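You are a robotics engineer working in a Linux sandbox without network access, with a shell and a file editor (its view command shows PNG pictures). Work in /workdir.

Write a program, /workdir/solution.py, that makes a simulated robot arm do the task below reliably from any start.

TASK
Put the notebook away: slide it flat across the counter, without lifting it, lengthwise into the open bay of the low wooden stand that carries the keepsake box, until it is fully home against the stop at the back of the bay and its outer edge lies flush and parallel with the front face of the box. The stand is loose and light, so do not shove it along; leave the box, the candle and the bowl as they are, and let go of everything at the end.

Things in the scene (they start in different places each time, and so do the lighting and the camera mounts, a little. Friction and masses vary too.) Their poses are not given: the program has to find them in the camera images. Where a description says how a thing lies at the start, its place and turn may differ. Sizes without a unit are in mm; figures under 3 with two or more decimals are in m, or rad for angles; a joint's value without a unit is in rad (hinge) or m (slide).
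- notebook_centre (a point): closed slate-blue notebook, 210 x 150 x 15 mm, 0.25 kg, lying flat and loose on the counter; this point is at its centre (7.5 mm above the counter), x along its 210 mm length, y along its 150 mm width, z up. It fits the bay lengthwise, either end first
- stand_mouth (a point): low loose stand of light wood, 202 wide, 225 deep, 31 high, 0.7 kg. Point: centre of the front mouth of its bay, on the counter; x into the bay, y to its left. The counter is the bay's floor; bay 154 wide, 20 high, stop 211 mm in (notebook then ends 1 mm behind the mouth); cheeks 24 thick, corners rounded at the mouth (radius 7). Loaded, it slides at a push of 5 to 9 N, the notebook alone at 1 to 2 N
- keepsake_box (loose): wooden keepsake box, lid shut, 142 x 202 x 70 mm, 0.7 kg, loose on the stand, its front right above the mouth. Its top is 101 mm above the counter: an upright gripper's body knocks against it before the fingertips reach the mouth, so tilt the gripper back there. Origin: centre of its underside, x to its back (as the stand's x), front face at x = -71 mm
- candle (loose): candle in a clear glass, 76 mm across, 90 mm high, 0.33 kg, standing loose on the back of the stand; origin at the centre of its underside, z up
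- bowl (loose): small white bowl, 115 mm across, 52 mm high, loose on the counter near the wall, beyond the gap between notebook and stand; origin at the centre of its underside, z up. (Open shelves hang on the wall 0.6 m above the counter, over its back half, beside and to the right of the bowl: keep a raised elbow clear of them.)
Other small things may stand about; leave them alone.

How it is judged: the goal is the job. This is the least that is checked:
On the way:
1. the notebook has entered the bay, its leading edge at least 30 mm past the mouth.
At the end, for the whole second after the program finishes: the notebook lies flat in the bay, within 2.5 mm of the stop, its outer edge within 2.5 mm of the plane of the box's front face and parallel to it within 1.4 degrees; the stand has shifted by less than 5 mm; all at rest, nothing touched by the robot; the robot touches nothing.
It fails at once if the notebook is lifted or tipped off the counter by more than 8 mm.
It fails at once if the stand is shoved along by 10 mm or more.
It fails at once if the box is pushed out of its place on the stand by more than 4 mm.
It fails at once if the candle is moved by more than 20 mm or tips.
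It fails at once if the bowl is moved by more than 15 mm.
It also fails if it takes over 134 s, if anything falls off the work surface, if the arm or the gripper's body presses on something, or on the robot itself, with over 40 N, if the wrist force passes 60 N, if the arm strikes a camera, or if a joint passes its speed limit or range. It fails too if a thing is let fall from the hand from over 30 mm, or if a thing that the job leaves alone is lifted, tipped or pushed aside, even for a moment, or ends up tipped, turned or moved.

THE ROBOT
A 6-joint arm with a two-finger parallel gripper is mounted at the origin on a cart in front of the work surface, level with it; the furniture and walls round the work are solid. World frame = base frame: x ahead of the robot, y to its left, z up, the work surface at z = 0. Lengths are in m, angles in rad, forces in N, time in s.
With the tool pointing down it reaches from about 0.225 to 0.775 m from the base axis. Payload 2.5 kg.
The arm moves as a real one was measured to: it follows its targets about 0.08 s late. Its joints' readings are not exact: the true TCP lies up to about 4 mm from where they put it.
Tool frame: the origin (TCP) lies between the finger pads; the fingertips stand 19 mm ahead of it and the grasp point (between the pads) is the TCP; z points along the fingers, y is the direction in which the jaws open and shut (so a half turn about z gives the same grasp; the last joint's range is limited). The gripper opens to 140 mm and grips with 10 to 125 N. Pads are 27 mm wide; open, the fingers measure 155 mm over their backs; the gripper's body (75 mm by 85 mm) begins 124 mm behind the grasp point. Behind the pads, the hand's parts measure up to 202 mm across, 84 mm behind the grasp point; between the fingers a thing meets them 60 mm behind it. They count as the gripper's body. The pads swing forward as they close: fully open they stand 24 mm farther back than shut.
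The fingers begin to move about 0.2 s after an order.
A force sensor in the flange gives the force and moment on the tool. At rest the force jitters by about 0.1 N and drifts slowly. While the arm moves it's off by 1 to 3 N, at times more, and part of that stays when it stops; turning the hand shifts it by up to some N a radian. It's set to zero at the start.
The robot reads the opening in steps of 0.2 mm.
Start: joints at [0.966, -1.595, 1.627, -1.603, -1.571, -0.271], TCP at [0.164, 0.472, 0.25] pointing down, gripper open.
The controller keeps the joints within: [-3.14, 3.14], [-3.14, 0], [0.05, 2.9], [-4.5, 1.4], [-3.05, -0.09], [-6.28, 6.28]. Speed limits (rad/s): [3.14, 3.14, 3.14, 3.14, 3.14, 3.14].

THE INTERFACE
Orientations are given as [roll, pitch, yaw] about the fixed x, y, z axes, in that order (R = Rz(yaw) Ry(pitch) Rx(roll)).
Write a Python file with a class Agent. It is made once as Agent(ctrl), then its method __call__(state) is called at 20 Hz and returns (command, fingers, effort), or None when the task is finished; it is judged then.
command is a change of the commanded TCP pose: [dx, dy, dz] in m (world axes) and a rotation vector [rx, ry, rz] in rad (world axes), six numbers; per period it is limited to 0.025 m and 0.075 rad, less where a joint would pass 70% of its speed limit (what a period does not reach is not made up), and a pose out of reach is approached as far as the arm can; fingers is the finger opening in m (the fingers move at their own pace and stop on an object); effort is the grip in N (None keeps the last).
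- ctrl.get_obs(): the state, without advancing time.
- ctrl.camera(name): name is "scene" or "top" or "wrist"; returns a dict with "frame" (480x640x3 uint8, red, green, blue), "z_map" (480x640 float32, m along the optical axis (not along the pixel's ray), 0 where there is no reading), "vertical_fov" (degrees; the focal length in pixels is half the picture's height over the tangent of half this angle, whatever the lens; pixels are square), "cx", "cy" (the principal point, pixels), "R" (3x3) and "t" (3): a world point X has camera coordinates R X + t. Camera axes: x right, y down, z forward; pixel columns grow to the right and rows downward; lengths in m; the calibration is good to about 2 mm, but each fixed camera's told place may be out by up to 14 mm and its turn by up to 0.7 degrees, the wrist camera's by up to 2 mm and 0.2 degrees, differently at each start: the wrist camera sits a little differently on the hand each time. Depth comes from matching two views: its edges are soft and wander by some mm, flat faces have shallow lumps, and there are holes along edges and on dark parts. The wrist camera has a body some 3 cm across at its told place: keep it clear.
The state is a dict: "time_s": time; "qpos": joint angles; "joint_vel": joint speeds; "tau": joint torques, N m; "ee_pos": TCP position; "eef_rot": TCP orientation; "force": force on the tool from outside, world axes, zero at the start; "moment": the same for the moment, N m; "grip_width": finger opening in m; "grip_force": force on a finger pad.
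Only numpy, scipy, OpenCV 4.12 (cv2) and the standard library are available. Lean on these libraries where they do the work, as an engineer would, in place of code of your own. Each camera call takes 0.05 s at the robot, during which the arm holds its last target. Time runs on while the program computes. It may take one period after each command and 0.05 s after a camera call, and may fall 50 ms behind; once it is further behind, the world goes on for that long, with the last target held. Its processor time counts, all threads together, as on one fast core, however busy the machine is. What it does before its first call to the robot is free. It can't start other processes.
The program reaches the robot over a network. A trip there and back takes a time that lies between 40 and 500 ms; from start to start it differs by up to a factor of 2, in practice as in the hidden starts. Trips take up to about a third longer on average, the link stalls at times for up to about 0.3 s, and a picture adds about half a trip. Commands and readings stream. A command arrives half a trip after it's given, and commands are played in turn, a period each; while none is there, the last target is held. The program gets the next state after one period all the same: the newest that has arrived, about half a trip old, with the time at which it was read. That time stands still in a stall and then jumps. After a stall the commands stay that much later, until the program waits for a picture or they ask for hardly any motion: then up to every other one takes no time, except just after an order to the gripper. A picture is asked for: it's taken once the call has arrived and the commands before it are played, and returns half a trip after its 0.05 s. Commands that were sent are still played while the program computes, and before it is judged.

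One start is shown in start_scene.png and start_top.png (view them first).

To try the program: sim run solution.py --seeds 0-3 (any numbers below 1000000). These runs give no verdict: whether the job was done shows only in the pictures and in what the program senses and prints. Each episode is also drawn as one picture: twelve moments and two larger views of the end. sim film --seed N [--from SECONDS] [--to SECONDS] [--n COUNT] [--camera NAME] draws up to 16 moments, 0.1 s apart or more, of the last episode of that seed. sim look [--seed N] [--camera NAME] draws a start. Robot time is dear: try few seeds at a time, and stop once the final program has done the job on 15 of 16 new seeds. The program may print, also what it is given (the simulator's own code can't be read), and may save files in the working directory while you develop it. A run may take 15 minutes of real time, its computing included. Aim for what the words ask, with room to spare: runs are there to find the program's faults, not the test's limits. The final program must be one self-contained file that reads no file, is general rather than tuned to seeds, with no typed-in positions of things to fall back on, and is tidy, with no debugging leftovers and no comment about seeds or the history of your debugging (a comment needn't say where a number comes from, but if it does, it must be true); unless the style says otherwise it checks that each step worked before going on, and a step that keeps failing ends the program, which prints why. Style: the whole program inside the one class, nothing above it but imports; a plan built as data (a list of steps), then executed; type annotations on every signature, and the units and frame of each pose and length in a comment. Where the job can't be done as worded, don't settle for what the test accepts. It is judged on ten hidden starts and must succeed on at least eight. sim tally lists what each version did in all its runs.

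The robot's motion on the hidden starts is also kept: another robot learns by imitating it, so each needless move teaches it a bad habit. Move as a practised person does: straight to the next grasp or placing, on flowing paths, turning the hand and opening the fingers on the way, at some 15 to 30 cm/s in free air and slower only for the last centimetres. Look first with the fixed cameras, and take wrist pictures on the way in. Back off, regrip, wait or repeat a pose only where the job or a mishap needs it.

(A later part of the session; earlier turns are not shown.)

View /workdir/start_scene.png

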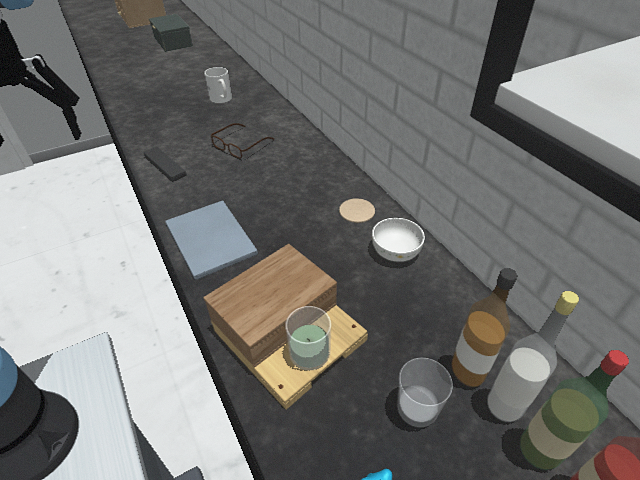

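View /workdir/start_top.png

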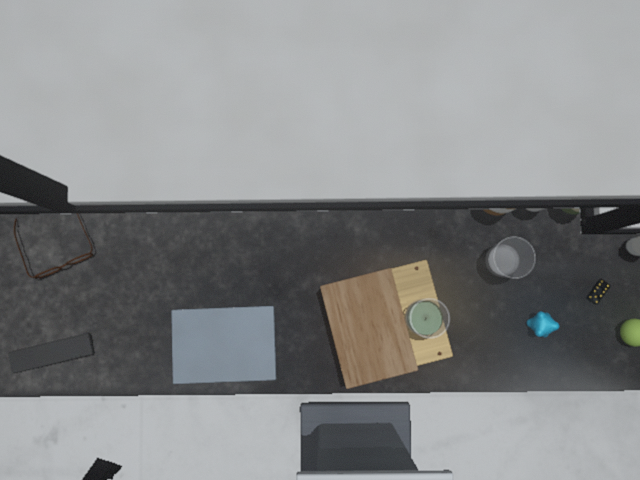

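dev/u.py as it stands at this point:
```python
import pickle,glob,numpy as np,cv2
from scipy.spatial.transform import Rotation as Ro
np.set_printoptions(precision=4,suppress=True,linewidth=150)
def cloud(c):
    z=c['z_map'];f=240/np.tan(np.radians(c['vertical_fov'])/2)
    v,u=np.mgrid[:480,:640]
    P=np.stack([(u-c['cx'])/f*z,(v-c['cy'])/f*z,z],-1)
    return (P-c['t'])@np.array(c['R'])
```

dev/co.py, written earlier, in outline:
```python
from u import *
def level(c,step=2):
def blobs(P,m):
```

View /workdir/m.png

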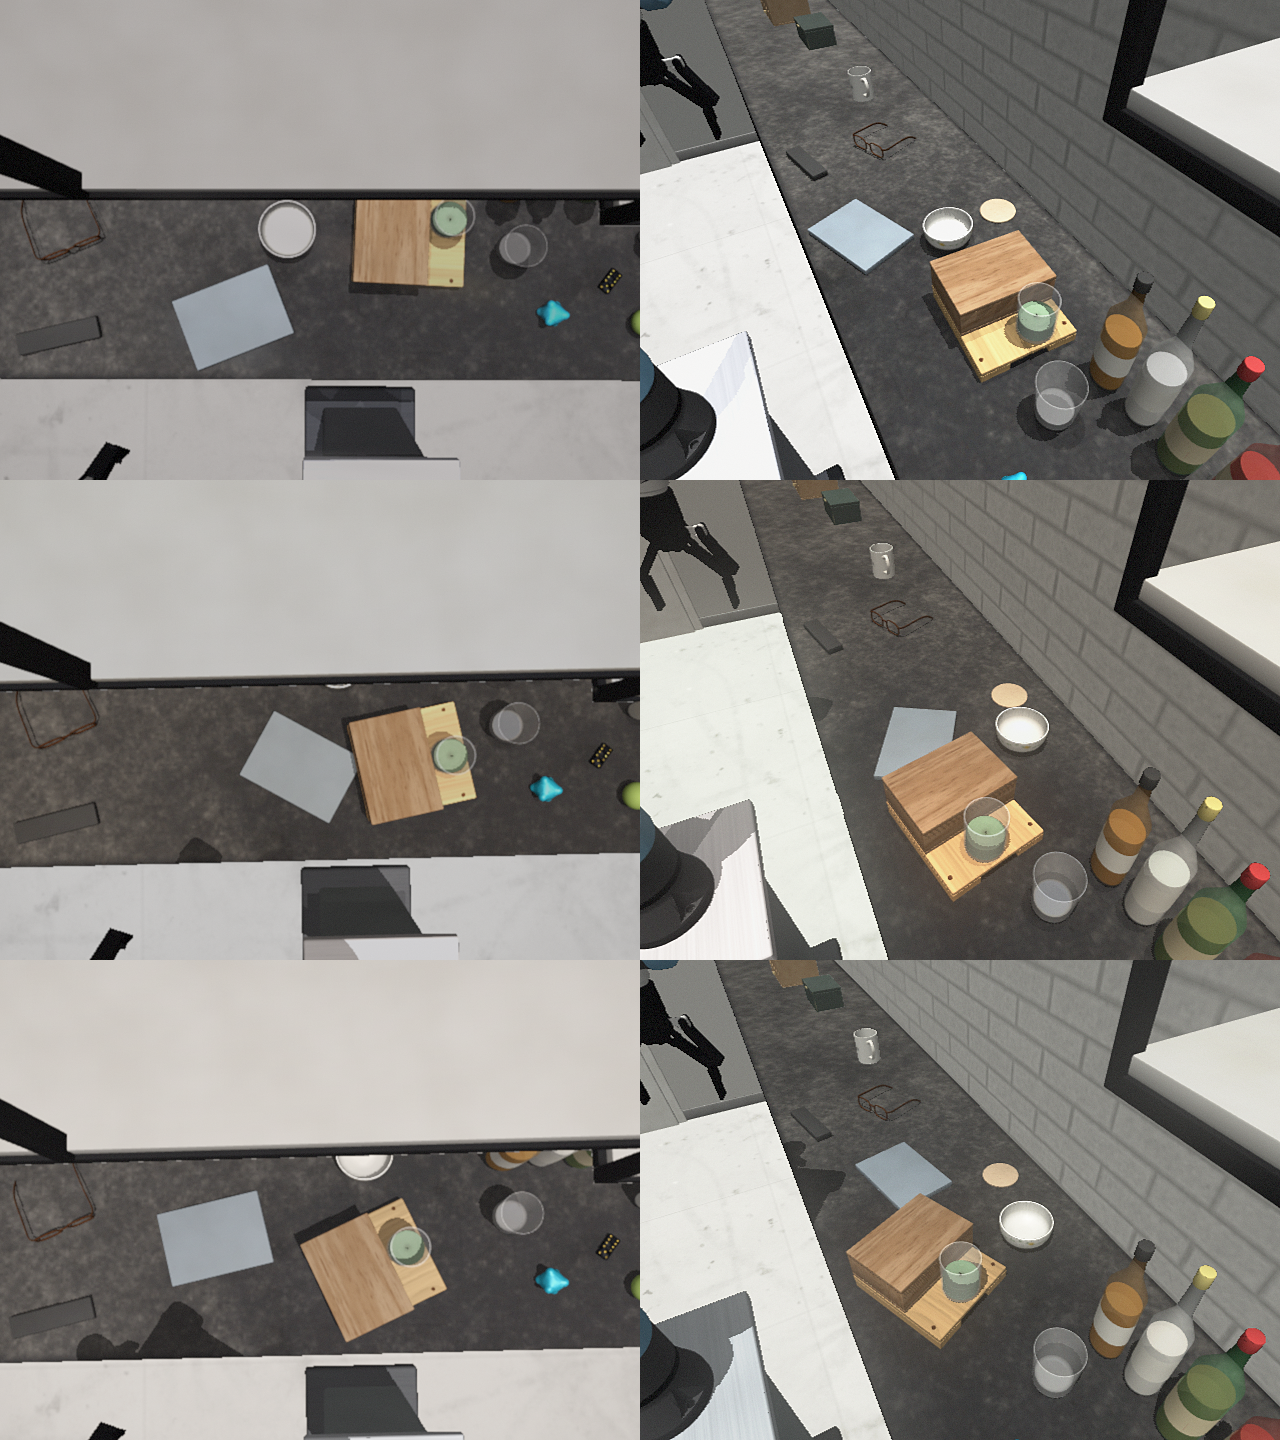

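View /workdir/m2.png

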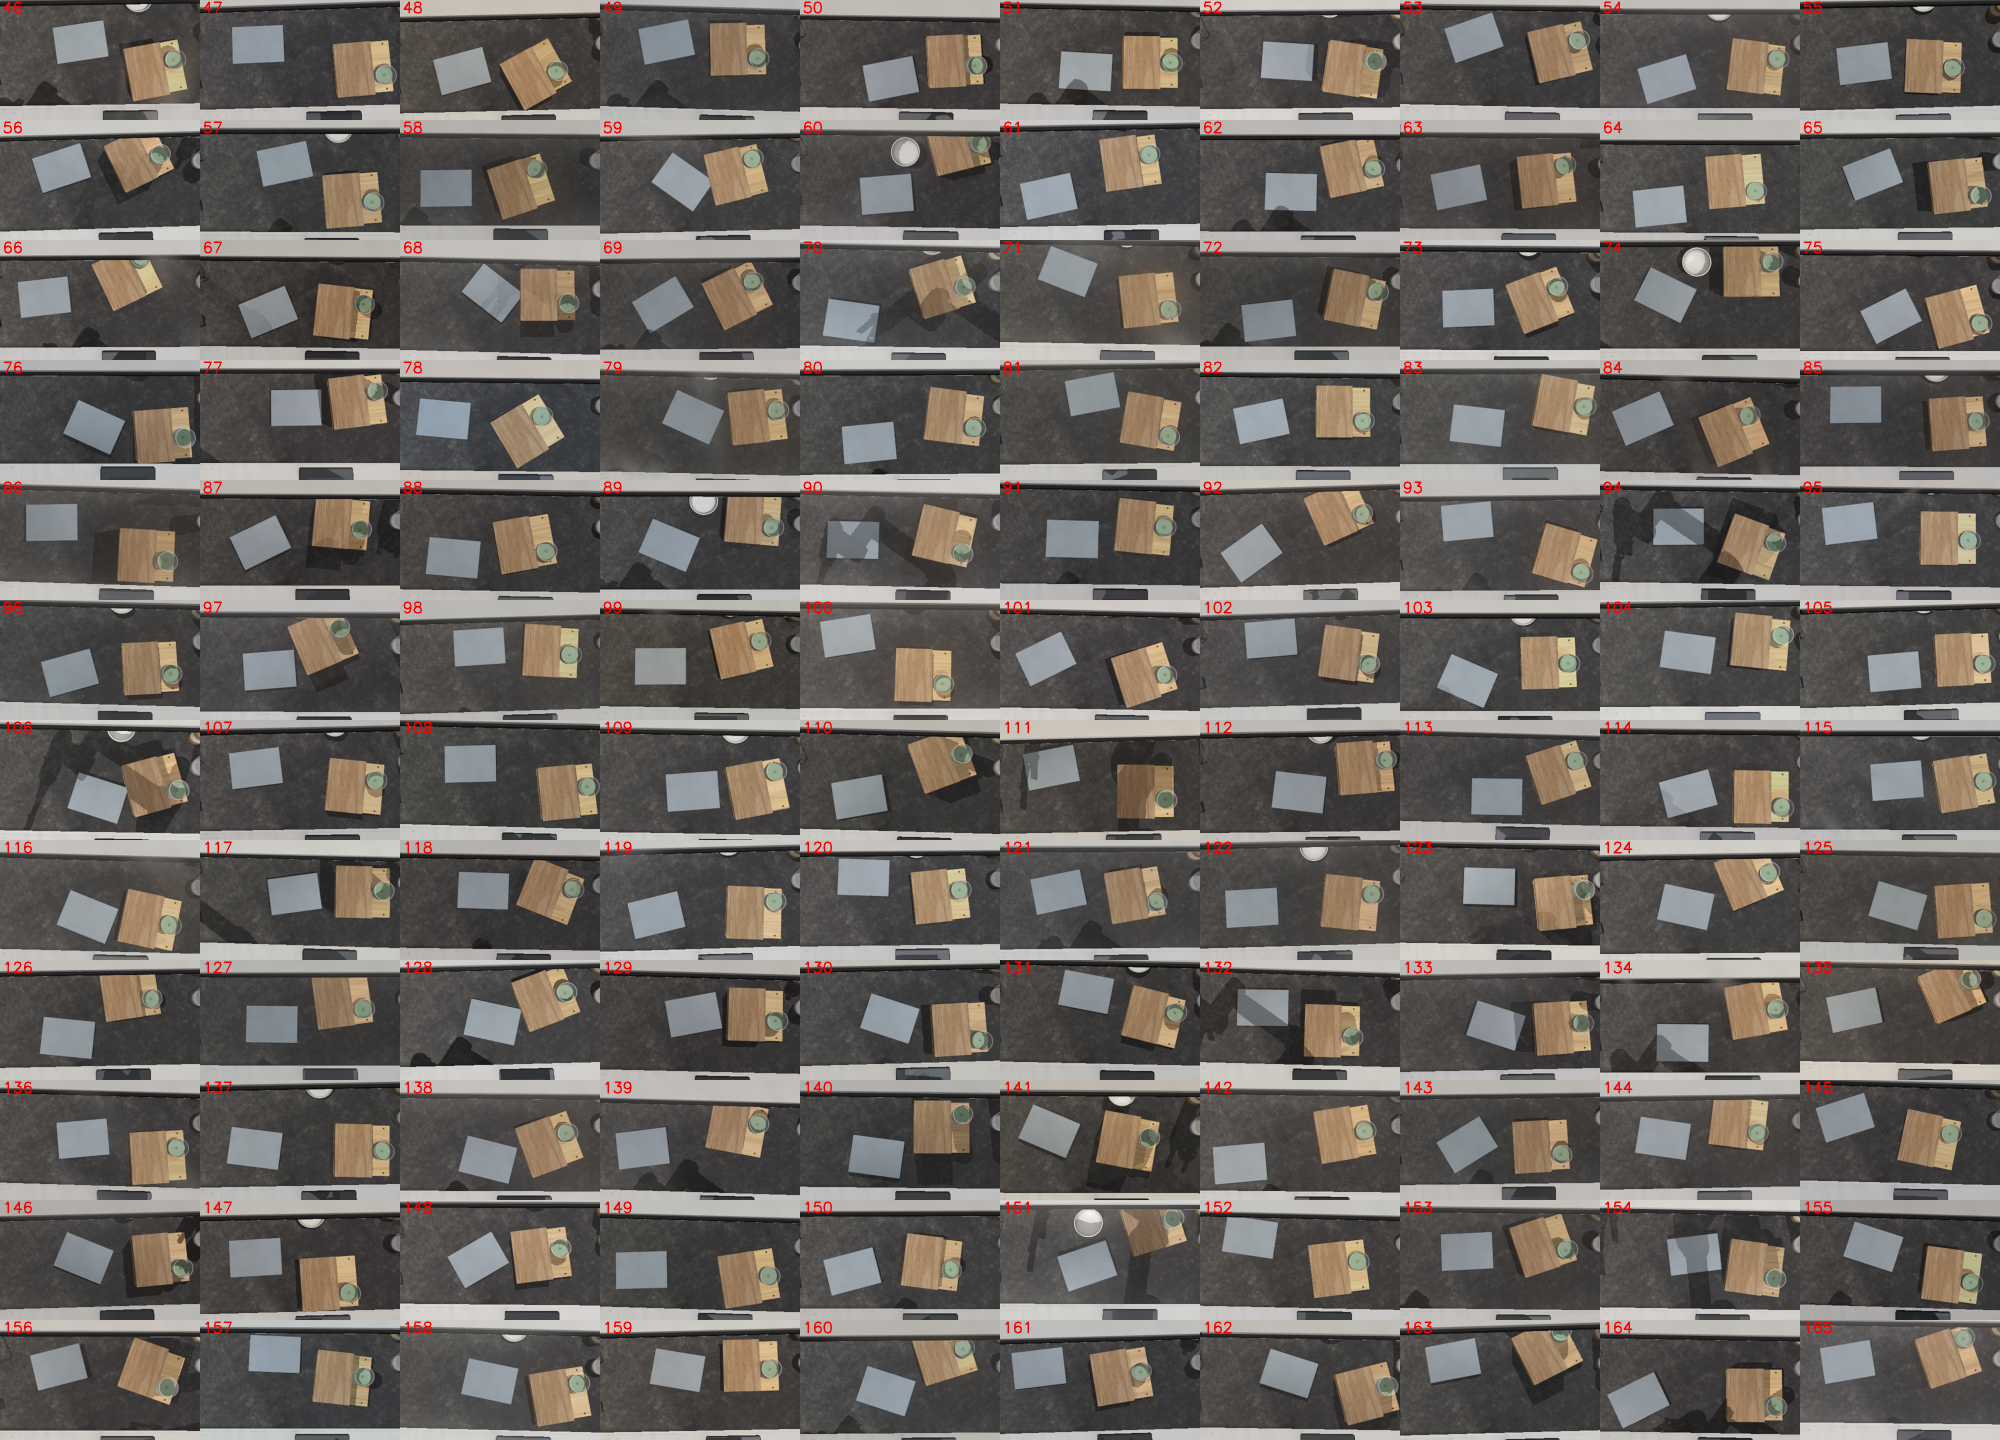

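```bash
cd /workdir/dev; python3 - <<'E'
from u import *
from co import level
log,pics=pickle.load(open(sorted(glob.glob('e1_*.pkl'))[-1],'rb'))
for tag,p,r,st in log:
    if tag in('hold','hold2'):
        Rc=Ro.from_rotvec(r);R=Ro.from_euler('xyz',st['eef_rot']);print(tag,(Rc.inv()*R).as_rotvec()*1000,st['qpos'])
for fn in sorted(glob.glob('d_*.pkl')):
    d=pickle.load(open(fn,'rb'));P,ok,im=level(d['scene'],1);z=P[...,2];im=im.astype(float)
    hsv=cv2.cvtColor(d['scene']['frame'],cv2.COLOR_RGB2HSV)
    m=ok&(z>.043)&(z<.058)&(hsv[...,1]<45)&(hsv[...,2]>130)&(P[...,1]>-.02)&(P[...,1]<.4)&(P[...,0]>.55)&(P[...,0]<.87)
    n,l,st,_=cv2.connectedComponentsWithStats(cv2.dilate(m.astype(np.uint8),np.ones((5,5))));i=np.argmax(st[1:,4])+1
    (cx,cy),r=cv2.minEnclosingCircle(P[m&(l==i)][:,:2].astype(np.float32))
    mm=ok&(z<.012)&(z>-.01)&(im[...,0]>170)&(im[...,0]>im[...,2]*1.15)&(P[...,1]>.2)&(P[...,0]>.6)&(P[...,1]<.5)
    print('bowl',cx,cy,r,'coaster',P[mm].mean(0),np.ptp(P[mm],axis=0), 'wall',np.median(P[ok&(abs(z-.2)<.02)&(abs(P[...,1]-.4)<.2)&(P[...,0]>.6)][:,0]))
f=pics['scene2']['frame']
cv2.imwrite('../m.png',np.hstack([cv2.resize(f[190:290,370:470,::-1],None,fx=8,fy=8),cv2.resize(f[120:240,220:340,::-1]*np.uint8(1),(800,800))]))
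E
```

View /workdir/m.png

```text
hold [-0.5678 -0.0316  0.0817] [ 0.605  -1.0187  1.4969 -1.9506 -1.8547 -1.2299]
hold [-0.7366 -0.0494  0.1019] [ 0.605  -1.0186  1.497  -1.951  -1.8548 -1.2299]
hold [-0.8976 -0.0597  0.0959] [ 0.605  -1.0185  1.4972 -1.9514 -1.8548 -1.2299]
hold [-1.0406 -0.0739  0.1214] [ 0.605  -1.0185  1.4974 -1.9517 -1.8549 -1.2299]
hold [-1.1947 -0.0993  0.1   ] [ 0.6051 -1.0184  1.4976 -1.9521 -1.8549 -1.23  ]
hold [-1.2972 -0.1024  0.1155] [ 0.6051 -1.0184  1.4977 -1.9523 -1.855  -1.23  ]
hold [-1.4839 -0.1164  0.1162] [ 0.6051 -1.0183  1.4979 -1.9527 -1.8551 -1.23  ]
hold [-1.5943 -0.1421  0.1317] [ 0.6051 -1.0183  1.498  -1.953  -1.8551 -1.23  ]
hold [-1.7701 -0.1599  0.129 ] [ 0.6052 -1.0182  1.4982 -1.9534 -1.8552 -1.23  ]
hold [-1.8983 -0.1666  0.1392] [ 0.6052 -1.0182  1.4983 -1.9536 -1.8552 -1.23  ]
hold [-1.9974 -0.1848  0.1399] [ 0.6052 -1.0182  1.4984 -1.9539 -1.8553 -1.23  ]
hold [-2.0592 -0.1769  0.1333] [ 0.6052 -1.0182  1.4985 -1.954  -1.8553 -1.23  ]
hold [-2.085  -0.1805  0.14  ] [ 0.6052 -1.0182  1.4985 -1.954  -1.8553 -1.23  ]
hold [-2.0958 -0.1766  0.1434] [ 0.6052 -1.0182  1.4985 -1.954  -1.8553 -1.23  ]
hold [-2.0958 -0.1766  0.1434] [ 0.6052 -1.0182  1.4985 -1.954  -1.8553 -1.23  ]
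hold2 [-12.0949   2.3457 -25.9198] [ 0.3539 -1.1109  1.6474 -2.0134 -1.8538 -1.2321]
hold2 [-10.6363   2.3125 -21.2114] [ 0.3486 -1.112   1.6491 -2.0141 -1.8538 -1.2324]
hold2 [ -9.6177   2.3204 -17.8493] [ 0.3449 -1.1127  1.6502 -2.0146 -1.8538 -1.2327]
hold2 [ -8.2166   2.329  -13.4197] [ 0.34   -1.1137  1.6518 -2.0152 -1.8538 -1.233 ]
hold2 [-7.1345  2.3173 -9.9392] [ 0.3361 -1.1144  1.6529 -2.0157 -1.8538 -1.2332]
hold2 [-6.5043  2.3052 -7.8564] [ 0.3338 -1.1148  1.6536 -2.016  -1.8539 -1.2334]
hold2 [-5.426   2.2973 -4.3496] [ 0.3299 -1.1155  1.6547 -2.0165 -1.8539 -1.2336]
hold2 [-4.7876  2.2889 -2.3308] [ 0.3276 -1.1159  1.6553 -2.0167 -1.8539 -1.2338]
hold2 [-4.3291  2.2781 -0.8987] [ 0.326  -1.1162  1.6558 -2.0169 -1.8539 -1.2339]
hold2 [-4.0792  2.2875 -0.0312] [ 0.325  -1.1164  1.656  -2.017  -1.8539 -1.2339]
hold2 [-3.9586  2.298   0.3112] [ 0.3246 -1.1164  1.6561 -2.0171 -1.8539 -1.234 ]
hold2 [-3.9412  2.3017  0.4063] [ 0.3245 -1.1165  1.6562 -2.0171 -1.8539 -1.234 ]
bowl 0.7548221945762634 0.05834673345088959 0.03676016628742218 coaster [0.7691 0.2233 0.003 ] [0.0872 0.0582 0.0144] wall 0.8801613156336853
bowl 0.774240255355835 0.12905794382095337 0.013113150373101234 coaster [0.7666 0.2351 0.0052] [0.0864 0.0781 0.0141] wall 0.8770874586246
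bowl 0.7702396512031555 0.06610457599163055 0.021311607211828232 coaster [0.7694 0.2223 0.0039] [0.0848 0.0538 0.0119] wall 0.8826064157584133
bowl 0.785964846611023 0.12391938269138336 0.022847097367048264 coaster [0.764  0.2326 0.0029] [0.0875 0.0759 0.012 ] wall 0.8753412467241098
bowl 0.7422970533370972 0.08827722817659378 0.03229118883609772 coaster [0.7702 0.2306 0.0038] [0.0904 0.0688 0.0134] wall 0.8812479462526055
bowl 0.7349389791488647 0.05450637638568878 0.028816241770982742 coaster [0.761  0.2283 0.006 ] [0.0918 0.0673 0.0136] wall 0.87231954104024
```

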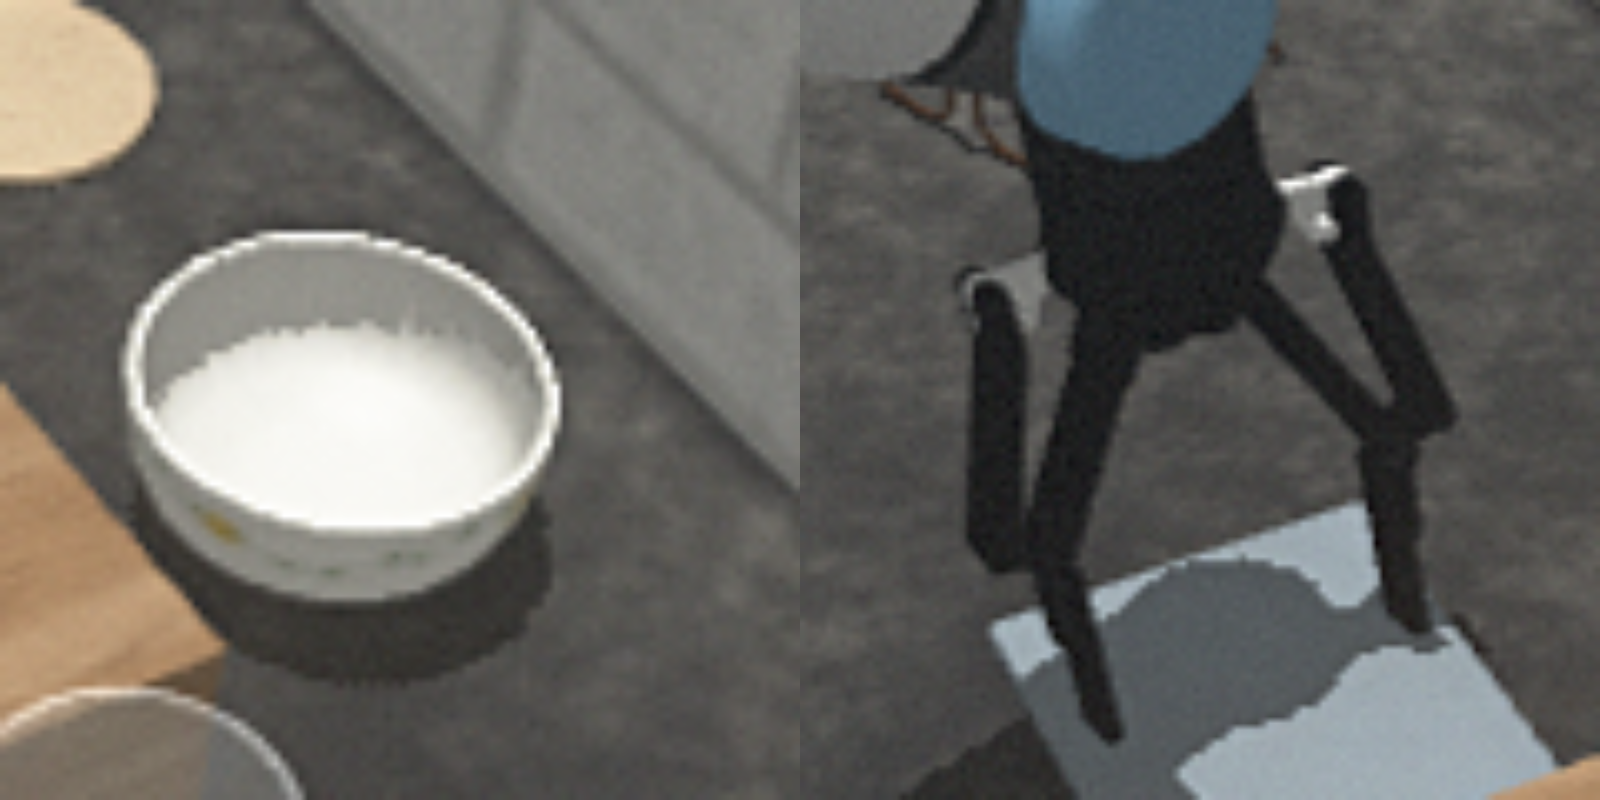

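```bash
cd /workdir; cat > solution.py <<'E'
from typing import Any, Callable, Generator, NamedTuple

import cv2
import numpy as np
from scipy.optimize import least_squares
from scipy.spatial.transform import Rotation


class Agent:
    """Slides the notebook into the bay of the stand.

    Two spread fingertips press on the cover, slide the notebook into line and start it into
    the bay. They then step behind it and push it on until they feel the stop.

    Units are m, rad, N and s. Frames and poses:
      world     the robot's base frame, z up, the counter at z = 0.
      flat pose [x, y, heading] of a thing on the counter, in the world unless said otherwise.
      notebook  origin under its centre, x along its length towards the stand, z up.
      stand     origin on the counter in the middle of the mouth, x into the bay, z up.
      hand pose [x, y, z, heading, roll, tilt] of the TCP in the world. With roll = tilt = 0
                the fingers point down, the jaws open across the heading and the wrist camera
                trails. Tilt leans the hand back; roll turns it about the heading.
    """

    # A step yields one hand pose per period, and returns None or what went wrong.
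    Action = Generator[np.ndarray, None, str | None]

    class Step(NamedTuple):
        name: str
        action: Callable[[], Any]
        tries: int

    class View(NamedTuple):
        """A picture whose camera pose is levelled on the counter seen in it."""
        colour: np.ndarray  # red, green, blue
        depth: np.ndarray   # m along the optical axis, 0 where unknown
        lens: np.ndarray    # 3 x 3 camera matrix, pixels
        turn: np.ndarray    # 3 x 3 rotation, world to camera
        eye: np.ndarray     # camera centre, m, world
        floor: float        # height of the counter by the told camera pose, m, world
        slope: np.ndarray   # dz/dx and dz/dy of the counter by the told camera pose
        tint: float         # blue over red of the counter

    # Things, m, each in its own frame.
    BOOK_LENGTH, BOOK_WIDTH, BOOK_HEIGHT = 0.210, 0.150, 0.015
    BOX_DEPTH, BOX_TOP = 0.142, 0.101
    STAND_DEPTH, STAND_WIDTH, STAND_HEIGHT = 0.225, 0.202, 0.031
    BAY_DEPTH, BAY_WIDTH, BAY_HEIGHT, CHEEK_RADIUS = 0.211, 0.154, 0.020, 0.007

    # The hand. The tilt keeps it off the box, yet leaves the pads' front corners low enough
    # to push on the notebook's edge.
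    PERIOD = 0.05            # s
    OPENING = 0.124          # m between the pads; both stand on the cover
    EFFORT = 60.0            # N
    TILT = 0.30              # rad
    TIP_AHEAD = 0.0013       # m from the TCP to the fingertips at this opening, tool z
    PAD_HALF = 0.0135        # m, half a pad's width, tool x
    # Rear (heel) and front (toe) corner of the tilted fingertips, m from the TCP.
    HEEL_BELOW = TIP_AHEAD * np.cos(TILT) + PAD_HALF * np.sin(TILT)   # world z
    HEEL_BEHIND = PAD_HALF * np.cos(TILT) - TIP_AHEAD * np.sin(TILT)  # along the heading
    TOE_AHEAD = PAD_HALF * np.cos(TILT) + TIP_AHEAD * np.sin(TILT)    # along the heading

    # The job.
    LOOK_HEIGHT = 0.095      # m, world z of the TCP for the wrist picture on the way in
    PRESS_DEPTH = 0.0013     # m that the target stays below the pressing TCP, world z
    LINE_UP_GAP = 0.020      # m from the lined-up notebook to the mouth, stand x
    ENTRY_DEPTH = 0.055      # m that the notebook is slid in from above, stand x
    SKIM = 0.003             # m from the counter up to the pushing fingertips
    STOP_FORCE = 2.5         # N over the sliding force that means the stop is reached
    FORCE_LIMIT = 42.0       # N on the wrist at which the job is given up

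    def __init__(self, ctrl: Any) -> None:
        cv2.setNumThreads(1)
        self.ctrl = ctrl
        self.state: dict[str, Any] = {}
        self.hand = np.zeros(6)          # commanded hand pose
        self.book = np.zeros(3)          # flat pose of the notebook
        self.stand = np.zeros(3)         # flat pose of the stand
        self.others = np.zeros((0, 2))   # x, y of points on other things, m, stand frame
        self.cover_z = 0.0               # world z of the TCP when the heels touch the cover, m
        self.roll = 0.0                  # roll that puts both fingertips level, rad
        plan = [
            self.Step("survey the counter", self.survey, 2),
            self.Step("reach over the notebook", self.reach, 2),
            self.Step("press on the cover", self.press, 1),
            self.Step("line the notebook up with the bay", self.line_up, 5),
            self.Step("start it into the bay", self.enter, 1),
            self.Step("push it home and let go", self.push_home, 3),
        ]
        self.targets = self.execute(plan)

    def __call__(self, state: dict[str, Any]) -> tuple[np.ndarray, float, float] | None:
        if not self.state:
            self.hand = self.measured_hand(state)
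        self.state = state
        target = next(self.targets, None)
        if target is None:
            return None
        turn = self.orientation(target) * self.orientation(self.hand).inv()
        command = np.r_[target[:3] - self.hand[:3], turn.as_rotvec()]
        self.hand = target.copy()
        return command, self.OPENING, self.EFFORT

    def execute(self, plan: list[Step]) -> Action:
        """Runs the steps in turn. One that keeps failing ends the job, with the hand clear."""
        for step in plan:
            for _ in range(step.tries):
                try:
                    fault = yield from step.action()
                except RuntimeError as error:
                    fault = str(error)
                    break
                if fault is None:
                    break
                print(f"{step.name}: {fault}")
            if fault is not None:
                print(f"Stopped, could not {step.name}: {fault}")
                if self.hand[2] < self.LOOK_HEIGHT / 2:
                    yield from self.withdraw()
                return fault
        print("Done: the notebook is home.")
        return None

    # ------------------------------------------------------------------ steps

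    def survey(self) -> Action:
        """Finds the notebook, the stand and whatever else is about with the fixed cameras."""
        yield from ()
        top, scene = self.look("top"), self.look("scene")
        book = self.find_anywhere(top, self.BOOK_LENGTH, self.BOOK_WIDTH, self.BOOK_HEIGHT)
        if book is None:
            return "the notebook is not in sight"
        stands = [self.find_stand(view, book) for view in (top, scene)]
        if stands[0] is None or stands[1] is None:
            return "the box is not in sight"
        self.stand = stands[0]
        book[2] = self.stand[2] + self.wrap(2 * (book[2] - self.stand[2])) / 2
        self.book = book
        self.others = self.find_others(scene, stands[1], self.relative(self.stand, book))
        return self.blocked(self.sliding_path())

    def reach(self) -> Action:
        """Flies to above the notebook and measures it with the wrist camera."""
        above = self.hand_pose(self.book, self.HEEL_BEHIND, self.LOOK_HEIGHT)
        yield from self.glide([(above, 0.30)], blend=0.6)
        view = self.look("wrist")
        book = self.measure_book(view, self.book)
        if book is None:
            return "the wrist camera does not find the notebook"
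        # The top camera's error is the same for the stand as for the notebook.
        shift = book[:2] - self.book[:2]
        self.stand[:2] += shift
        self.book = book
        self.cover_z = view.floor + self.BOOK_HEIGHT + self.HEEL_BELOW
        self.roll = float(np.cross(np.r_[view.slope, 0.0], np.r_[self.axis(book), 0.0])[2])
        return None

    def press(self) -> Action:
        """Sets both fingertips down across the middle of the cover."""
        def at(height: float) -> np.ndarray:  # m above the cover
            return self.hand_pose(self.book, self.HEEL_BEHIND, self.cover_z + height)

        yield from self.glide([(at(0.008), 0.15), (at(-0.0008), 0.025)])
        lowest = self.cover_z - 0.007
        for _ in range(round(4.0 / self.PERIOD)):
            if self.state["grip_force"] > 1.5:
                break
            target = self.hand.copy()
            reached = self.state["ee_pos"][2]
            target[2] = min(target[2], max(target[2] - 0.0003, reached - 0.002, lowest))
            yield target
        else:
            return "the fingertips do not meet the cover"
        self.cover_z = self.state["ee_pos"][2]
        for _ in range(4):
            yield self.pressing(self.hand)
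        return None

    def line_up(self) -> Action:
        """Slides the notebook to just in front of the mouth and checks how it lies there."""
        path = self.sliding_path()
        fault = self.blocked(path)
        if fault:
            raise RuntimeError(fault)
        yield from self.slide([(pose, 0.12) for pose in path[1:]])
        view = self.look("wrist")
        book, stand = self.measure_book(view, self.book), self.measure_stand(view, self.stand)
        if book is None or stand is None:
            return "the wrist camera does not find the notebook and the mouth"
        self.book, self.stand = book, stand
        ahead, aside, turned = self.relative(stand, book)
        gap = -ahead - self.BOOK_LENGTH / 2
        if abs(aside) > 0.007 or abs(turned) > 0.035 or gap < 0.010:
            return (f"it lies {aside * 1000:.0f} mm aside, turned by {np.degrees(turned):.1f} "
                    f"degrees, {gap * 1000:.0f} mm from the mouth")
        return None

    def enter(self) -> Action:
        """Takes out the last of the misalignment and slides the leading end into the bay."""
        def at(depth: float) -> np.ndarray:  # m from the mouth to the leading edge, stand x
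            return np.array([depth - self.BOOK_LENGTH / 2, 0.0, 0.0])

        yield from self.slide([(at(-0.006), 0.04), (at(0.008), 0.04),
                               (at(self.ENTRY_DEPTH), 0.10)])
        return None

    def push_home(self) -> Action:
        """Steps behind the notebook, pushes it to the stop, lets go and checks that it is flush."""
        def at(toe: float, z: float) -> np.ndarray:  # toes at stand x, TCP at world z, m
            return self.hand_pose(self.stand, toe - self.TOE_AHEAD, z)

        edge = self.relative(self.stand, self.book)[0] - self.BOOK_LENGTH / 2  # m, stand x
        home = self.BAY_DEPTH - self.BOOK_LENGTH                               # m, stand x
        low, high = self.cover_z - self.BOOK_HEIGHT + self.SKIM, self.cover_z + 0.020
        lift = self.hand.copy()
        lift[2] = max(lift[2], self.cover_z + 0.012)
        route = [(lift, 0.08), (at(edge - 0.016, high), 0.22), (at(edge - 0.016, low), 0.09)]
        if edge < -0.030:
            route += [(at(edge + 0.003, low), 0.06), (at(home - 0.015, low), 0.14)]
        yield from self.glide(route + [(at(home - 0.004, low), 0.03)])
        yield from self.feel_for_stop(home + 0.004)
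        yield from self.withdraw()
        proud = self.measure_flush(self.look("wrist"))
        if proud is None:
            raise RuntimeError("the wrist camera does not see the notebook's outer edge")
        self.book = self.compose(self.stand, np.array([self.BOOK_LENGTH / 2 - proud, 0.0, 0.0]))
        if proud > 0.0008:
            return f"it stands {proud * 1000:.1f} mm proud of the box"
        return None

    # ----------------------------------------------------------------- motion

    def glide(self, route: list[tuple[np.ndarray, float]], blend: float = 0.4) -> Action:
        """Moves through (hand pose, m/s) pairs, the corners rounded over `blend` s."""
        poses = np.array([self.hand] + [pose for pose, _ in route])
        steps = np.diff(poses, axis=0)
        lever = 0.2  # m, turns rad into the m travelled by the hand's outer parts
        lengths = np.maximum(np.linalg.norm(steps[:, :3], axis=1),
                             lever * np.linalg.norm(steps[:, 3:], axis=1))
        times = np.r_[0.0, np.cumsum(lengths / [speed for _, speed in route] + 1e-6)]
        window = np.hanning(round(blend / self.PERIOD) + 2)[1:-1]
        clock = self.PERIOD * np.arange(2 - len(window), times[-1] / self.PERIOD + len(window))
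        track = [np.convolve(np.interp(clock, times, column), window / window.sum(), "valid")
                 for column in poses.T]
        yield from np.array(track).T
        return None

    def pressing(self, target: np.ndarray) -> np.ndarray:
        """The hand pose `target` at the height that keeps the fingertips pressed on the cover."""
        if np.linalg.norm(self.state["force"]) > self.FORCE_LIMIT:
            raise RuntimeError("the force on the hand is too high")
        if self.state["grip_force"] > 1.5:
            self.cover_z += 0.3 * (self.state["ee_pos"][2] - self.cover_z)
        else:
            self.cover_z -= 0.0001
        target = target.copy()
        target[2] = self.hand[2] + np.clip(self.cover_z - self.PRESS_DEPTH - self.hand[2],
                                           -0.0004, 0.0004)
        return target

    def slide(self, route: list[tuple[np.ndarray, float]]) -> Action:
        """Slides the pressed notebook through (flat pose in the stand frame, m/s) pairs."""
        hold = self.relative(self.book, self.hand[[0, 1, 3]])  # the hand in the notebook's frame
        hand_route = []
        for pose, speed in route:
            self.book = self.compose(self.stand, pose)
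            hand = self.hand.copy()
            hand[[0, 1, 3]] = self.compose(self.book, hold)
            hand_route.append((hand, speed))
        for target in self.glide(hand_route):
            yield self.pressing(target)
        return None

    def sliding_path(self) -> np.ndarray:
        """Flat poses (stand frame) from the notebook's place to just in front of the mouth.

        The path is straight, but gives way where a corner would swing close to the stand.
        """
        start = self.relative(self.stand, self.book)
        goal = np.array([-self.LINE_UP_GAP - self.BOOK_LENGTH / 2, 0.0, 0.0])
        path = np.linspace(start, goal, 21)
        nose = (self.BOOK_LENGTH * np.cos(path[:, 2])
                + self.BOOK_WIDTH * np.abs(np.sin(path[:, 2]))) / 2  # m, centre to foremost corner
        swept = np.abs(path[:, 1] - start[1]) + np.abs(path[:, 2] - start[2]) * self.BOOK_LENGTH / 2
        gap = np.minimum(0.012, -start[0] - nose[0] + swept)
        path[:, 0] = np.minimum(path[:, 0], -gap - nose)
        return path

    def blocked(self, path: np.ndarray) -> str | None:
        """Says so if the notebook would run into another thing on `path` (stand frame)."""
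        half = np.array([self.BOOK_LENGTH, self.BOOK_WIDTH]) / 2 - 0.004
        for pose in path:
            hits = np.all(np.abs(self.into(pose, self.others)) < half, axis=1)
            if hits.sum() > 5:
                x, y = self.out_of(self.stand, self.others[hits]).mean(axis=0)
                return (f"a thing that must be left alone stands in the notebook's way to the "
                        f"bay, at x = {x:.2f} m, y = {y:.2f} m")
        return None

    def feel_for_stop(self, limit: float) -> Action:
        """Creeps into the bay until the stop is felt or the toes reach stand x = `limit`, m.

        Readings come late, so the target never leads the last one by more than a little.
        """
        def toe(tcp: np.ndarray) -> float:  # m, stand x
            return float(self.into(self.stand, tcp[:2])[0] + self.TOE_AHEAD)

        axis, start, pushes = self.axis(self.stand), toe(self.hand), []
        for _ in range(round(8.0 / self.PERIOD)):
            reached, push = toe(self.state["ee_pos"]), -float(self.state["force"][:2] @ axis)
            if reached > start - 0.006:
                pushes.append(push)
            if len(pushes) > 3 and push - np.median(pushes[:-2]) > self.STOP_FORCE:
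                break
            if reached > limit - 0.0003:
                break
            room = min(reached + 0.002, limit) - toe(self.hand)
            target = self.hand.copy()
            target[:2] += axis * np.clip(room, 0.0, 0.0003)
            yield target
        return None

    def withdraw(self) -> Action:
        """Draws the fingers back and up, clear of everything."""
        back = np.r_[-self.axis(self.hand[[0, 1, 3]]), np.zeros(4)]
        up = np.eye(6)[2]
        yield from self.glide([(self.hand + 0.008 * back + 0.008 * up, 0.08),
                               (self.hand + 0.035 * back + 0.060 * up, 0.18)])
        return None

    # ------------------------------------------------------------- perception

    def look(self, camera: str) -> View:
        """Takes a picture and corrects the camera's told pose by the plane of the counter."""
        shot = self.ctrl.camera(camera)
        depth, turn = shot["z_map"], np.asarray(shot["R"])
        focal = depth.shape[0] / 2 / np.tan(np.radians(shot["vertical_fov"]) / 2)
        lens = np.array([[focal, 0, shot["cx"]], [0, focal, shot["cy"]], [0, 0, 1]])
        told = self.View(shot["frame"], depth, lens, turn, -turn.T @ shot["t"], 0.0, np.zeros(2), 1.0)
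        points, colours = self.cloud(told, 8)
        near = (np.abs(points[..., 2]) < 0.035) & (np.hypot(points[..., 0], points[..., 1]) < 1.0)
        points, colours = points[near], colours[near]
        if len(points) < 100:
            raise RuntimeError(f"the {camera} camera does not see the counter")
        # The counter is the dark part of what lies at about its height.
        pivot = self.hand[:3] if camera == "wrist" else told.eye
        rows = np.c_[points[:, :2] - pivot[:2], np.ones(len(points))]
        on = colours[:, 2] <= np.percentile(colours[:, 2], 40)
        plane = np.array([0.0, 0.0, np.median(points[on, 2])])
        for tolerance in (0.010, 0.006, 0.004, 0.003, 0.003):
            on = np.abs(points[:, 2] - rows @ plane) < tolerance
            plane = np.linalg.lstsq(rows[on], points[on, 2], rcond=None)[0]
        level = Rotation.from_rotvec([-plane[1], plane[0], 0.0]).as_matrix()
        eye = pivot + level @ (told.eye - pivot) - [0.0, 0.0, plane[2]]
        tint = colours[on, 2].sum() / colours[on, 0].sum()
        return self.View(shot["frame"], depth, lens, turn @ level.T, eye, plane[2], plane[:2], tint)

    @staticmethod
    def cloud(view: View, stride: int) -> tuple[np.ndarray, np.ndarray]:
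        """World points (m, NaN where unknown) and colours of every `stride`-th pixel."""
        rows, columns = np.mgrid[:view.depth.shape[0]:stride, :view.depth.shape[1]:stride]
        depth = view.depth[::stride, ::stride]
        rays = np.dstack([columns, rows, np.ones_like(rows)]) @ (np.linalg.inv(view.lens).T @ view.turn)
        points = view.eye + rays * np.where(depth > 0, depth, np.nan)[..., None]
        return points, view.colour[::stride, ::stride].astype(float)

    def project(self, view: View, pose: np.ndarray, points: np.ndarray) -> tuple[np.ndarray, np.ndarray]:
        """Pixels and depths (m) of `points` (m) given in the frame of the flat pose `pose`."""
        world = np.concatenate([self.out_of(pose, points[..., :2]), points[..., 2:]], axis=-1)
        seen = (world - view.eye) @ (view.lens @ view.turn).T
        return seen[..., :2] / seen[..., 2:], seen[..., 2]

    @staticmethod
    def sample(image: np.ndarray, pixels: np.ndarray, mode: int = cv2.INTER_LINEAR) -> np.ndarray:
        """Values of `image` at a 2-D array of pixels, 0 outside it."""
        return cv2.remap(image, pixels.astype(np.float32), None, mode)

    def find_anywhere(self, view: View, length: float, width: float, height: float) -> np.ndarray | None:
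        """Flat pose of the rectangular top (sizes in m) found at `height` m above the counter."""
        points, _ = self.cloud(view, 2)
        mask = (np.abs(points[..., 2] - height) < 0.007).astype(np.uint8)
        mask = cv2.morphologyEx(mask, cv2.MORPH_CLOSE, np.ones((2, 2), np.uint8))
        inside = cv2.distanceTransform(mask, cv2.DIST_L2, 3)
        inside[np.isnan(points[..., 2])] = 0
        guess = np.r_[points.reshape(-1, 3)[inside.argmax(), :2], 0.0]
        size = (length, width, height)
        rough = self.match_top(view, guess, size, np.radians(np.arange(-90, 90, 6)), 0.005, 0.08)
        if rough is None:
            return None
        return self.match_top(view, rough, size, np.radians(np.arange(-5, 5.1, 0.5)), 0.002, 0.015)

    def match_top(self, view: View, guess: np.ndarray, size: tuple[float, float, float],
                  turns: np.ndarray, cell: float, reach: float) -> np.ndarray | None:
        """Flat pose of a top of `size` (length, width, height; m) within `reach` m of `guess`.

        Each grid cell of `cell` m at that height counts for the top if a surface is seen there,
        against it if the camera sees through, and not at all if it is hidden.
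        """
        length, width, height = size
        half = round((np.hypot(length, width) / 2 + reach) / cell)
        line = np.arange(-half, half + 1) * cell
        grid = np.dstack([*np.meshgrid(line, line), np.full((len(line),) * 2, height)])
        pixels, expected = self.project(view, guess, grid)
        seen = self.sample(view.depth, pixels, cv2.INTER_NEAREST)
        above = (view.eye[2] - height) * (1 - seen / expected)  # m, world z
        votes = np.select([seen == 0, above < -0.007, above < 0.010], [0, -1, 1]).astype(np.float32)
        box = (round(length / cell) | 1, round(width / cell) | 1)
        best, pose = 0.3, None
        for turn in turns:
            warp = cv2.getRotationMatrix2D((half, half), np.degrees(turn), 1.0)
            turned = cv2.warpAffine(votes, warp, votes.shape)
            score = cv2.blur(turned, box, borderType=cv2.BORDER_CONSTANT)
            _, peak, _, where = cv2.minMaxLoc(score)
            if peak > best:
                centre = np.r_[(np.array(where) - half) * cell, 0.0]
                best, pose = peak, self.compose(guess + [0.0, 0.0, turn], centre)
        return pose

    def find_stand(self, view: View, book: np.ndarray) -> np.ndarray | None:
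        """Flat pose of the stand, from the box on it; the mouth faces the flat pose `book`."""
        box = self.find_anywhere(view, self.BOX_DEPTH, self.STAND_WIDTH, self.BOX_TOP)
        if box is None:
            return None
        if self.relative(box, book)[0] > 0:
            box[2] += np.pi
        box[2] = self.hand[3] + self.wrap(box[2] - self.hand[3])
        return self.compose(box, np.array([-self.BOX_DEPTH / 2, 0.0, 0.0]))

    def find_others(self, view: View, stand: np.ndarray, book: np.ndarray) -> np.ndarray:
        """x, y (m, stand frame) of low points that are not counter, stand or notebook.

        `stand` is the stand's flat pose in this view, `book` the notebook's in the stand frame.
        """
        stride, margin = 2, 0.012
        points, colours = self.cloud(view, stride)
        z, light = points[..., 2], colours.mean(axis=2)
        counter = np.median(light[np.abs(z) < 0.003])
        mask = (z > -0.005) & (z < 0.06) & ((z > 0.012) | (light > 2.0 * counter))
        mask = mask.astype(np.uint8)
        blocks = [(stand, (0.0, self.STAND_DEPTH), self.STAND_WIDTH, self.BOX_TOP),
                  (self.compose(stand, book), (-self.BOOK_LENGTH / 2, self.BOOK_LENGTH / 2),
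                   self.BOOK_WIDTH, self.BOOK_HEIGHT)]
        for pose, (front, back), width, height in blocks:
            corners = np.array([[x, side * (width / 2 + margin), z]
                                for x in (front - margin, back + margin)
                                for side in (-1, 1) for z in (0.0, height + margin / 2)])
            outline = np.round(self.project(view, pose, corners)[0] / stride).astype(np.int32)
            cv2.fillConvexPoly(mask, cv2.convexHull(outline), 0)
        mask = cv2.morphologyEx(mask, cv2.MORPH_OPEN, np.ones((3, 3), np.uint8))
        return self.into(stand, points[(mask > 0) & np.isfinite(z)][:, :2])

    def measure_book(self, view: View, guess: np.ndarray) -> np.ndarray | None:
        """Flat pose of the notebook from the far and side edges of its cover."""
        size = (self.BOOK_LENGTH, self.BOOK_WIDTH, self.BOOK_HEIGHT)
        rough = self.match_top(view, guess, size, np.radians(np.arange(-20, 21, 2)), 0.003, 0.03)
        if rough is None:
            return None
        x, y, z = self.BOOK_LENGTH / 2, self.BOOK_WIDTH / 2, self.BOOK_HEIGHT
        edges = [[(0.005 - x, -y, z), (x - 0.005, -y, z)],
                 [(x, 0.005 - y, z), (x, y - 0.005, z)],
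                 [(x - 0.005, y, z), (0.005 - x, y, z)]]
        colour = view.colour.astype(np.float32)
        pale_blue = colour[..., 2] - 0.6 * view.tint * colour[..., 0]
        return self.fit_edges(view, pale_blue, rough, np.array(edges), 0.003)

    def measure_stand(self, view: View, guess: np.ndarray) -> np.ndarray | None:
        """Flat pose of the stand from the outline of its mouth."""
        inner, outer = self.BAY_WIDTH / 2, self.STAND_WIDTH / 2
        radius, height = self.CHEEK_RADIUS, self.BAY_HEIGHT
        eye = self.into(guess, view.eye[:2])
        edges = [[(0.0, inner - 0.010, height), (0.0, 0.010 - inner, height)]]
        for side in (1, -1):
            centre = np.array([radius, side * (outer - radius)])
            sight = (centre - eye) / np.linalg.norm(centre - eye)
            rim = centre + side * radius * np.array([-sight[1], sight[0]])
            cheek = [[(*rim, height - 0.002), (*rim, 0.003)],
                     [(0.0, side * (outer - radius), 0.0), (0.0, side * (inner + radius), 0.0)],
                     [(radius, side * inner, 0.0), (0.020, side * inner, 0.0)]]
            edges += [edge[::side] for edge in cheek]
        colour = view.colour.astype(np.float32)
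        wood = view.tint * colour[..., 0] - colour[..., 2]
        return self.fit_edges(view, wood, guess, np.array(edges), 0.001)

    def fit_edges(self, view: View, image: np.ndarray, pose: np.ndarray, edges: np.ndarray,
                  spacing: float) -> np.ndarray | None:
        """Refines a flat pose so that its `edges` lie on steps in `image`; None if they do not.

        An edge is two points (m, the thing's frame), and is probed every `spacing` m. The
        image is higher on its left, as seen from the camera.
        """
        lines = [np.linspace(a, b, int(np.linalg.norm(b - a) / spacing) + 1) for a, b in edges]
        points = np.vstack(lines)
        ahead = points + np.vstack([np.tile(line[1] - line[0], (len(line), 1)) for line in lines])
        image = cv2.GaussianBlur(image, (0, 0), 0.8)
        close = (view.depth > 0) & (view.depth < 0.20)
        fingers = cv2.dilate((close | (view.colour.max(axis=2) < 0)).astype(np.uint8), np.ones((5, 5), np.uint8))
        for search in (14, 6, 3):  # pixels either side
            pixels, _ = self.project(view, pose, points)
            along = self.project(view, pose, ahead)[0] - pixels
            normal = along[:, ::-1] * [1, -1] / np.linalg.norm(along, axis=1, keepdims=True)
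            offsets = np.arange(-search - 1, search + 1.1, 0.5)
            probes = pixels[:, None] + offsets[:, None] * normal[:, None]
            rise = np.gradient(self.sample(image, probes), 0.5, axis=1)
            rise[self.sample(1 - fingers, probes, cv2.INTER_NEAREST) == 0] = 0
            peak = rise[:, 2:-2].argmax(axis=1) + 2
            weights = np.take_along_axis(rise, peak[:, None] + np.arange(-2, 3), axis=1)
            good = weights.min(axis=1) > 2.0
            if good.sum() < 30:
                return None
            weights = weights[good] - weights[good].min(axis=1, keepdims=True) + 1e-6
            offset = offsets[peak[good]] + weights @ np.arange(-1, 1.1, 0.5) / weights.sum(axis=1)
            found = pixels[good] + offset[:, None] * normal[good]

            def misfit(trial: np.ndarray) -> np.ndarray:  # pixels
                return np.sum((self.project(view, trial, points[good])[0] - found) * normal[good], axis=1)

            fit = least_squares(misfit, pose, loss="cauchy", f_scale=search / 6,
                                x_scale=[0.001, 0.001, 0.01], max_nfev=15)
            pose = fit.x
        self.dbg = (points[good], found, fit.fun)
        # Enough probes must agree, on edges that between them fix the whole pose.
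        normals = normal[good][np.abs(fit.fun) < 1.0]
        return pose if np.linalg.eigvalsh(normals.T @ normals)[0] > 8 else None

    def measure_flush(self, view: View) -> float | None:
        """How far the notebook's outer edge stands out of the front of the box, m, stand x."""
        points = self.cloud(view, 2)[0].reshape(-1, 3)
        (x, y), z = self.into(self.stand, points[:, :2]).T, points[:, 2]
        middle = (np.abs(y) < 0.045) & (x < 0.02) & (x > -0.2)
        edge = middle & (z > 0.005) & (z < 0.010)
        front = middle & (z > 0.036) & (z < 0.060) & (np.abs(x) < 0.01)
        if edge.sum() < 30 or front.sum() < 30:
            return None
        return float(np.median(x[front]) - np.median(x[edge]))

    # --------------------------------------------------------------- geometry

    def hand_pose(self, pose: np.ndarray, ahead: float, z: float) -> np.ndarray:
        """Working hand pose `ahead` m along the x axis of a flat pose, at world `z` m."""
        return np.r_[pose[:2] + ahead * self.axis(pose), z, pose[2], self.roll, self.TILT]

    @staticmethod
    def orientation(hand: np.ndarray) -> Rotation:
        """Tool-to-world rotation of a hand pose."""
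        return Rotation.from_euler("ZXY", hand[3:] + [np.pi, 0, 0]) * Rotation.from_euler("x", np.pi)

    def measured_hand(self, state: dict[str, Any]) -> np.ndarray:
        """Hand pose as the joints read it."""
        upright = Rotation.from_euler("xyz", state["eef_rot"]) * Rotation.from_euler("x", np.pi)
        yaw, roll, tilt = upright.as_euler("ZXY")
        return np.r_[state["ee_pos"], self.wrap(yaw - np.pi), roll, tilt]

    @staticmethod
    def wrap(angle: float) -> float:
        """The same angle within -pi to pi, rad."""
        return (angle + np.pi) % (2 * np.pi) - np.pi

    @staticmethod
    def axis(pose: np.ndarray) -> np.ndarray:
        """Unit x axis of a flat pose."""
        return np.array([np.cos(pose[2]), np.sin(pose[2])])

    def out_of(self, pose: np.ndarray, points: np.ndarray) -> np.ndarray:
        """x, y (m) given in the frame of a flat pose, in the frame the pose is given in."""
        c, s = self.axis(pose)
        return pose[:2] + points @ np.array([[c, s], [-s, c]])

    def into(self, pose: np.ndarray, points: np.ndarray) -> np.ndarray:
        """The inverse of `out_of`."""
        c, s = self.axis(pose)
        return (points - pose[:2]) @ np.array([[c, -s], [s, c]])

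    def compose(self, pose: np.ndarray, local: np.ndarray) -> np.ndarray:
        """The flat pose that is `local` in the frame of `pose`."""
        return np.r_[self.out_of(pose, local[:2]), pose[2] + local[2]]

    def relative(self, pose: np.ndarray, other: np.ndarray) -> np.ndarray:
        """The flat pose `other` in the frame of `pose`."""
        return np.r_[self.into(pose, other[:2]), self.wrap(other[2] - pose[2])]
E
cat > dev/off.py <<'E'
from u import *
import sys,time; sys.path.insert(0,'..')
from solution import Agent
class C:
    def __init__(s,d):s.d=d
    def camera(s,n):return s.d[n]
def mk(d):
    a=Agent(C(d));a.state=d['st'];a.hand=a.measured_hand(d['st']);return a
def drain(g):
    try:
        while 1:next(g)
    except StopIteration as e:return e.value
if __name__=='__main__':
  for fn in sorted(glob.glob('d_*.pkl')):
    a=mk(pickle.load(open(fn,'rb')));t=time.process_time();r=drain(a.survey());print(r,a.book,a.stand,len(a.others),time.process_time()-t)
  log,pics=pickle.load(open(sorted(glob.glob('e1_*.pkl'))[-1],'rb'))
  for k in('look1','look2','look3','pressed'):
    a=mk({'st':pics[k]['st'],'wrist':pics[k]});t=time.process_time();v=a.look('wrist');b=a.measure_book(v,np.array([.5127,.3608,-1.29]));print(k,b,v.floor,v.slope,time.process_time()-t,np.std(a.dbg[2]),len(a.dbg[2]))
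    if k=='look1':
        t=time.process_time();print(a.measure_stand(v,np.array([.552,.066,-1.54])),time.process_time()-t);print(np.c_[a.dbg[0]*1000,a.dbg[2]][::4])
E
cd dev; python3 off.py
```

```text
None [ 0.5991  0.3473 -1.5708] [ 0.5503  0.0825 -1.1519] 6215 0.043612020999999945
None [ 0.6026  0.3049 -1.3614] [ 0.4153  0.078  -1.3003] 5950 0.036855451999999955
None [ 0.5197  0.371  -1.2828] [ 0.5509  0.0626 -1.5708] 5535 0.03805588400000004
None [ 0.4647  0.3836 -1.3003] [ 0.5937  0.0646 -1.7017] 4582 0.03666625300000015
a thing that must be left alone stands in the notebook's way to the bay, at x = 0.48 m, y = 0.29 m [ 0.581   0.2979 -1.4923] [ 0.4097  0.0221 -1.3875] 5428 0.03492163000000015
None [ 0.502   0.2958 -1.3875] [ 0.5469  0.1538 -1.4661] 6469 0.03806211400000015
look1 [ 0.5125  0.3671 -1.2837] -0.0002930939130388731 [-0.0006 -0.0085] 0.020755524000000136 0.11128450480892584 181
[ 0.5472  0.0575 -1.5418] 0.015540568000000032
[[   0.       67.       20.       -0.123 ]
 [   0.       63.       20.       -0.0019]
 [   0.       59.       20.       -0.0694]
 [   0.       55.       20.       -0.0772]
 [   0.       51.       20.       -0.0523]
 [   0.       47.       20.       -0.0407]
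 [   0.       43.       20.       -0.0573]
 [   0.       39.       20.       -0.1339]
 [   0.       35.       20.       -0.1117]
 [   0.       31.       20.       -0.0615]
 [   0.       27.       20.       -0.0121]
 [   0.       23.       20.       -0.0709]
 [   0.       19.       20.       -0.0664]
 [   0.       15.       20.       -0.1416]
 [   0.       11.       20.       -0.0322]
 [   0.        7.       20.       -0.111 ]
 [   0.        3.       20.       -0.1095]
 [   0.       -1.       20.       -0.085 ]
 [   0.       -5.       20.       -0.0253]
 [   0.       -9.       20.       -0.0747]
 [   0.      -13.       20.       -0.1338]
 [   0.      -17.       20.       -0.0433]
 [   0.      -21.       20.       -0.0274]
 [   0.      -25.       20.       -0.0824]
 [   0.      -29.       20.       -0.0953]
 [   0.      -33.       20.       -0.0463]
 [   0.      -37.       20.        0.0634]
 [   0.      -41.       20.       -0.0109]
 [   0.      -45.       20.       -0.1759]
 [   0.      -49.       20.        0.0006]
 [   0.      -53.       20.        0.0454]
 [   0.      -57.       20.        0.0227]
 [   0.      -61.       20.       -0.1336]
 [   0.      -65.       20.        0.1966]
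 [   4.9355  100.6886   17.        0.8227]
 [   4.9355  100.6886   13.        0.6466]
 [   4.9355  100.6886    9.        0.7445]
 [   4.9355  100.6886    5.        0.7661]
 [   0.       92.8889    0.        0.8954]
 [   0.       88.4444    0.        0.8988]
 [   0.       84.        0.        0.8546]
 [  10.       77.        0.       -0.3164]
 [  14.       77.        0.       -0.2372]
 [  18.       77.        0.       -0.2122]
 [   6.4165 -100.9756    4.        0.2706]
 [   6.4165 -100.9756    8.        0.3628]
 [   6.4165 -100.9756   12.        0.3904]
 [   6.4165 -100.9756   16.        0.2419]
 [   0.      -85.1111    0.        0.9102]
 [   0.      -89.5556    0.        1.0138]
 [   0.      -94.        0.        0.9339]
 [  17.      -77.        0.       -0.1837]
 [  13.      -77.        0.       -0.1422]
 [   9.      -77.        0.       -0.1809]]
look2 [ 0.5125  0.3673 -1.2833] 0.0001253074460281917 [-0.0007 -0.0083] 0.01965188299999987 0.8180638029313649 176
look3 [ 0.5126  0.3676 -1.2832] 0.0004928814672580581 [-0.0011 -0.0086] 0.020045483000000086 0.5092577261841903 114
pressed [ 0.5126  0.3676 -1.2833] 0.00035340650047470195 [-0.0012 -0.0084] 0.01946584200000001 0.5343287159682446 95
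```

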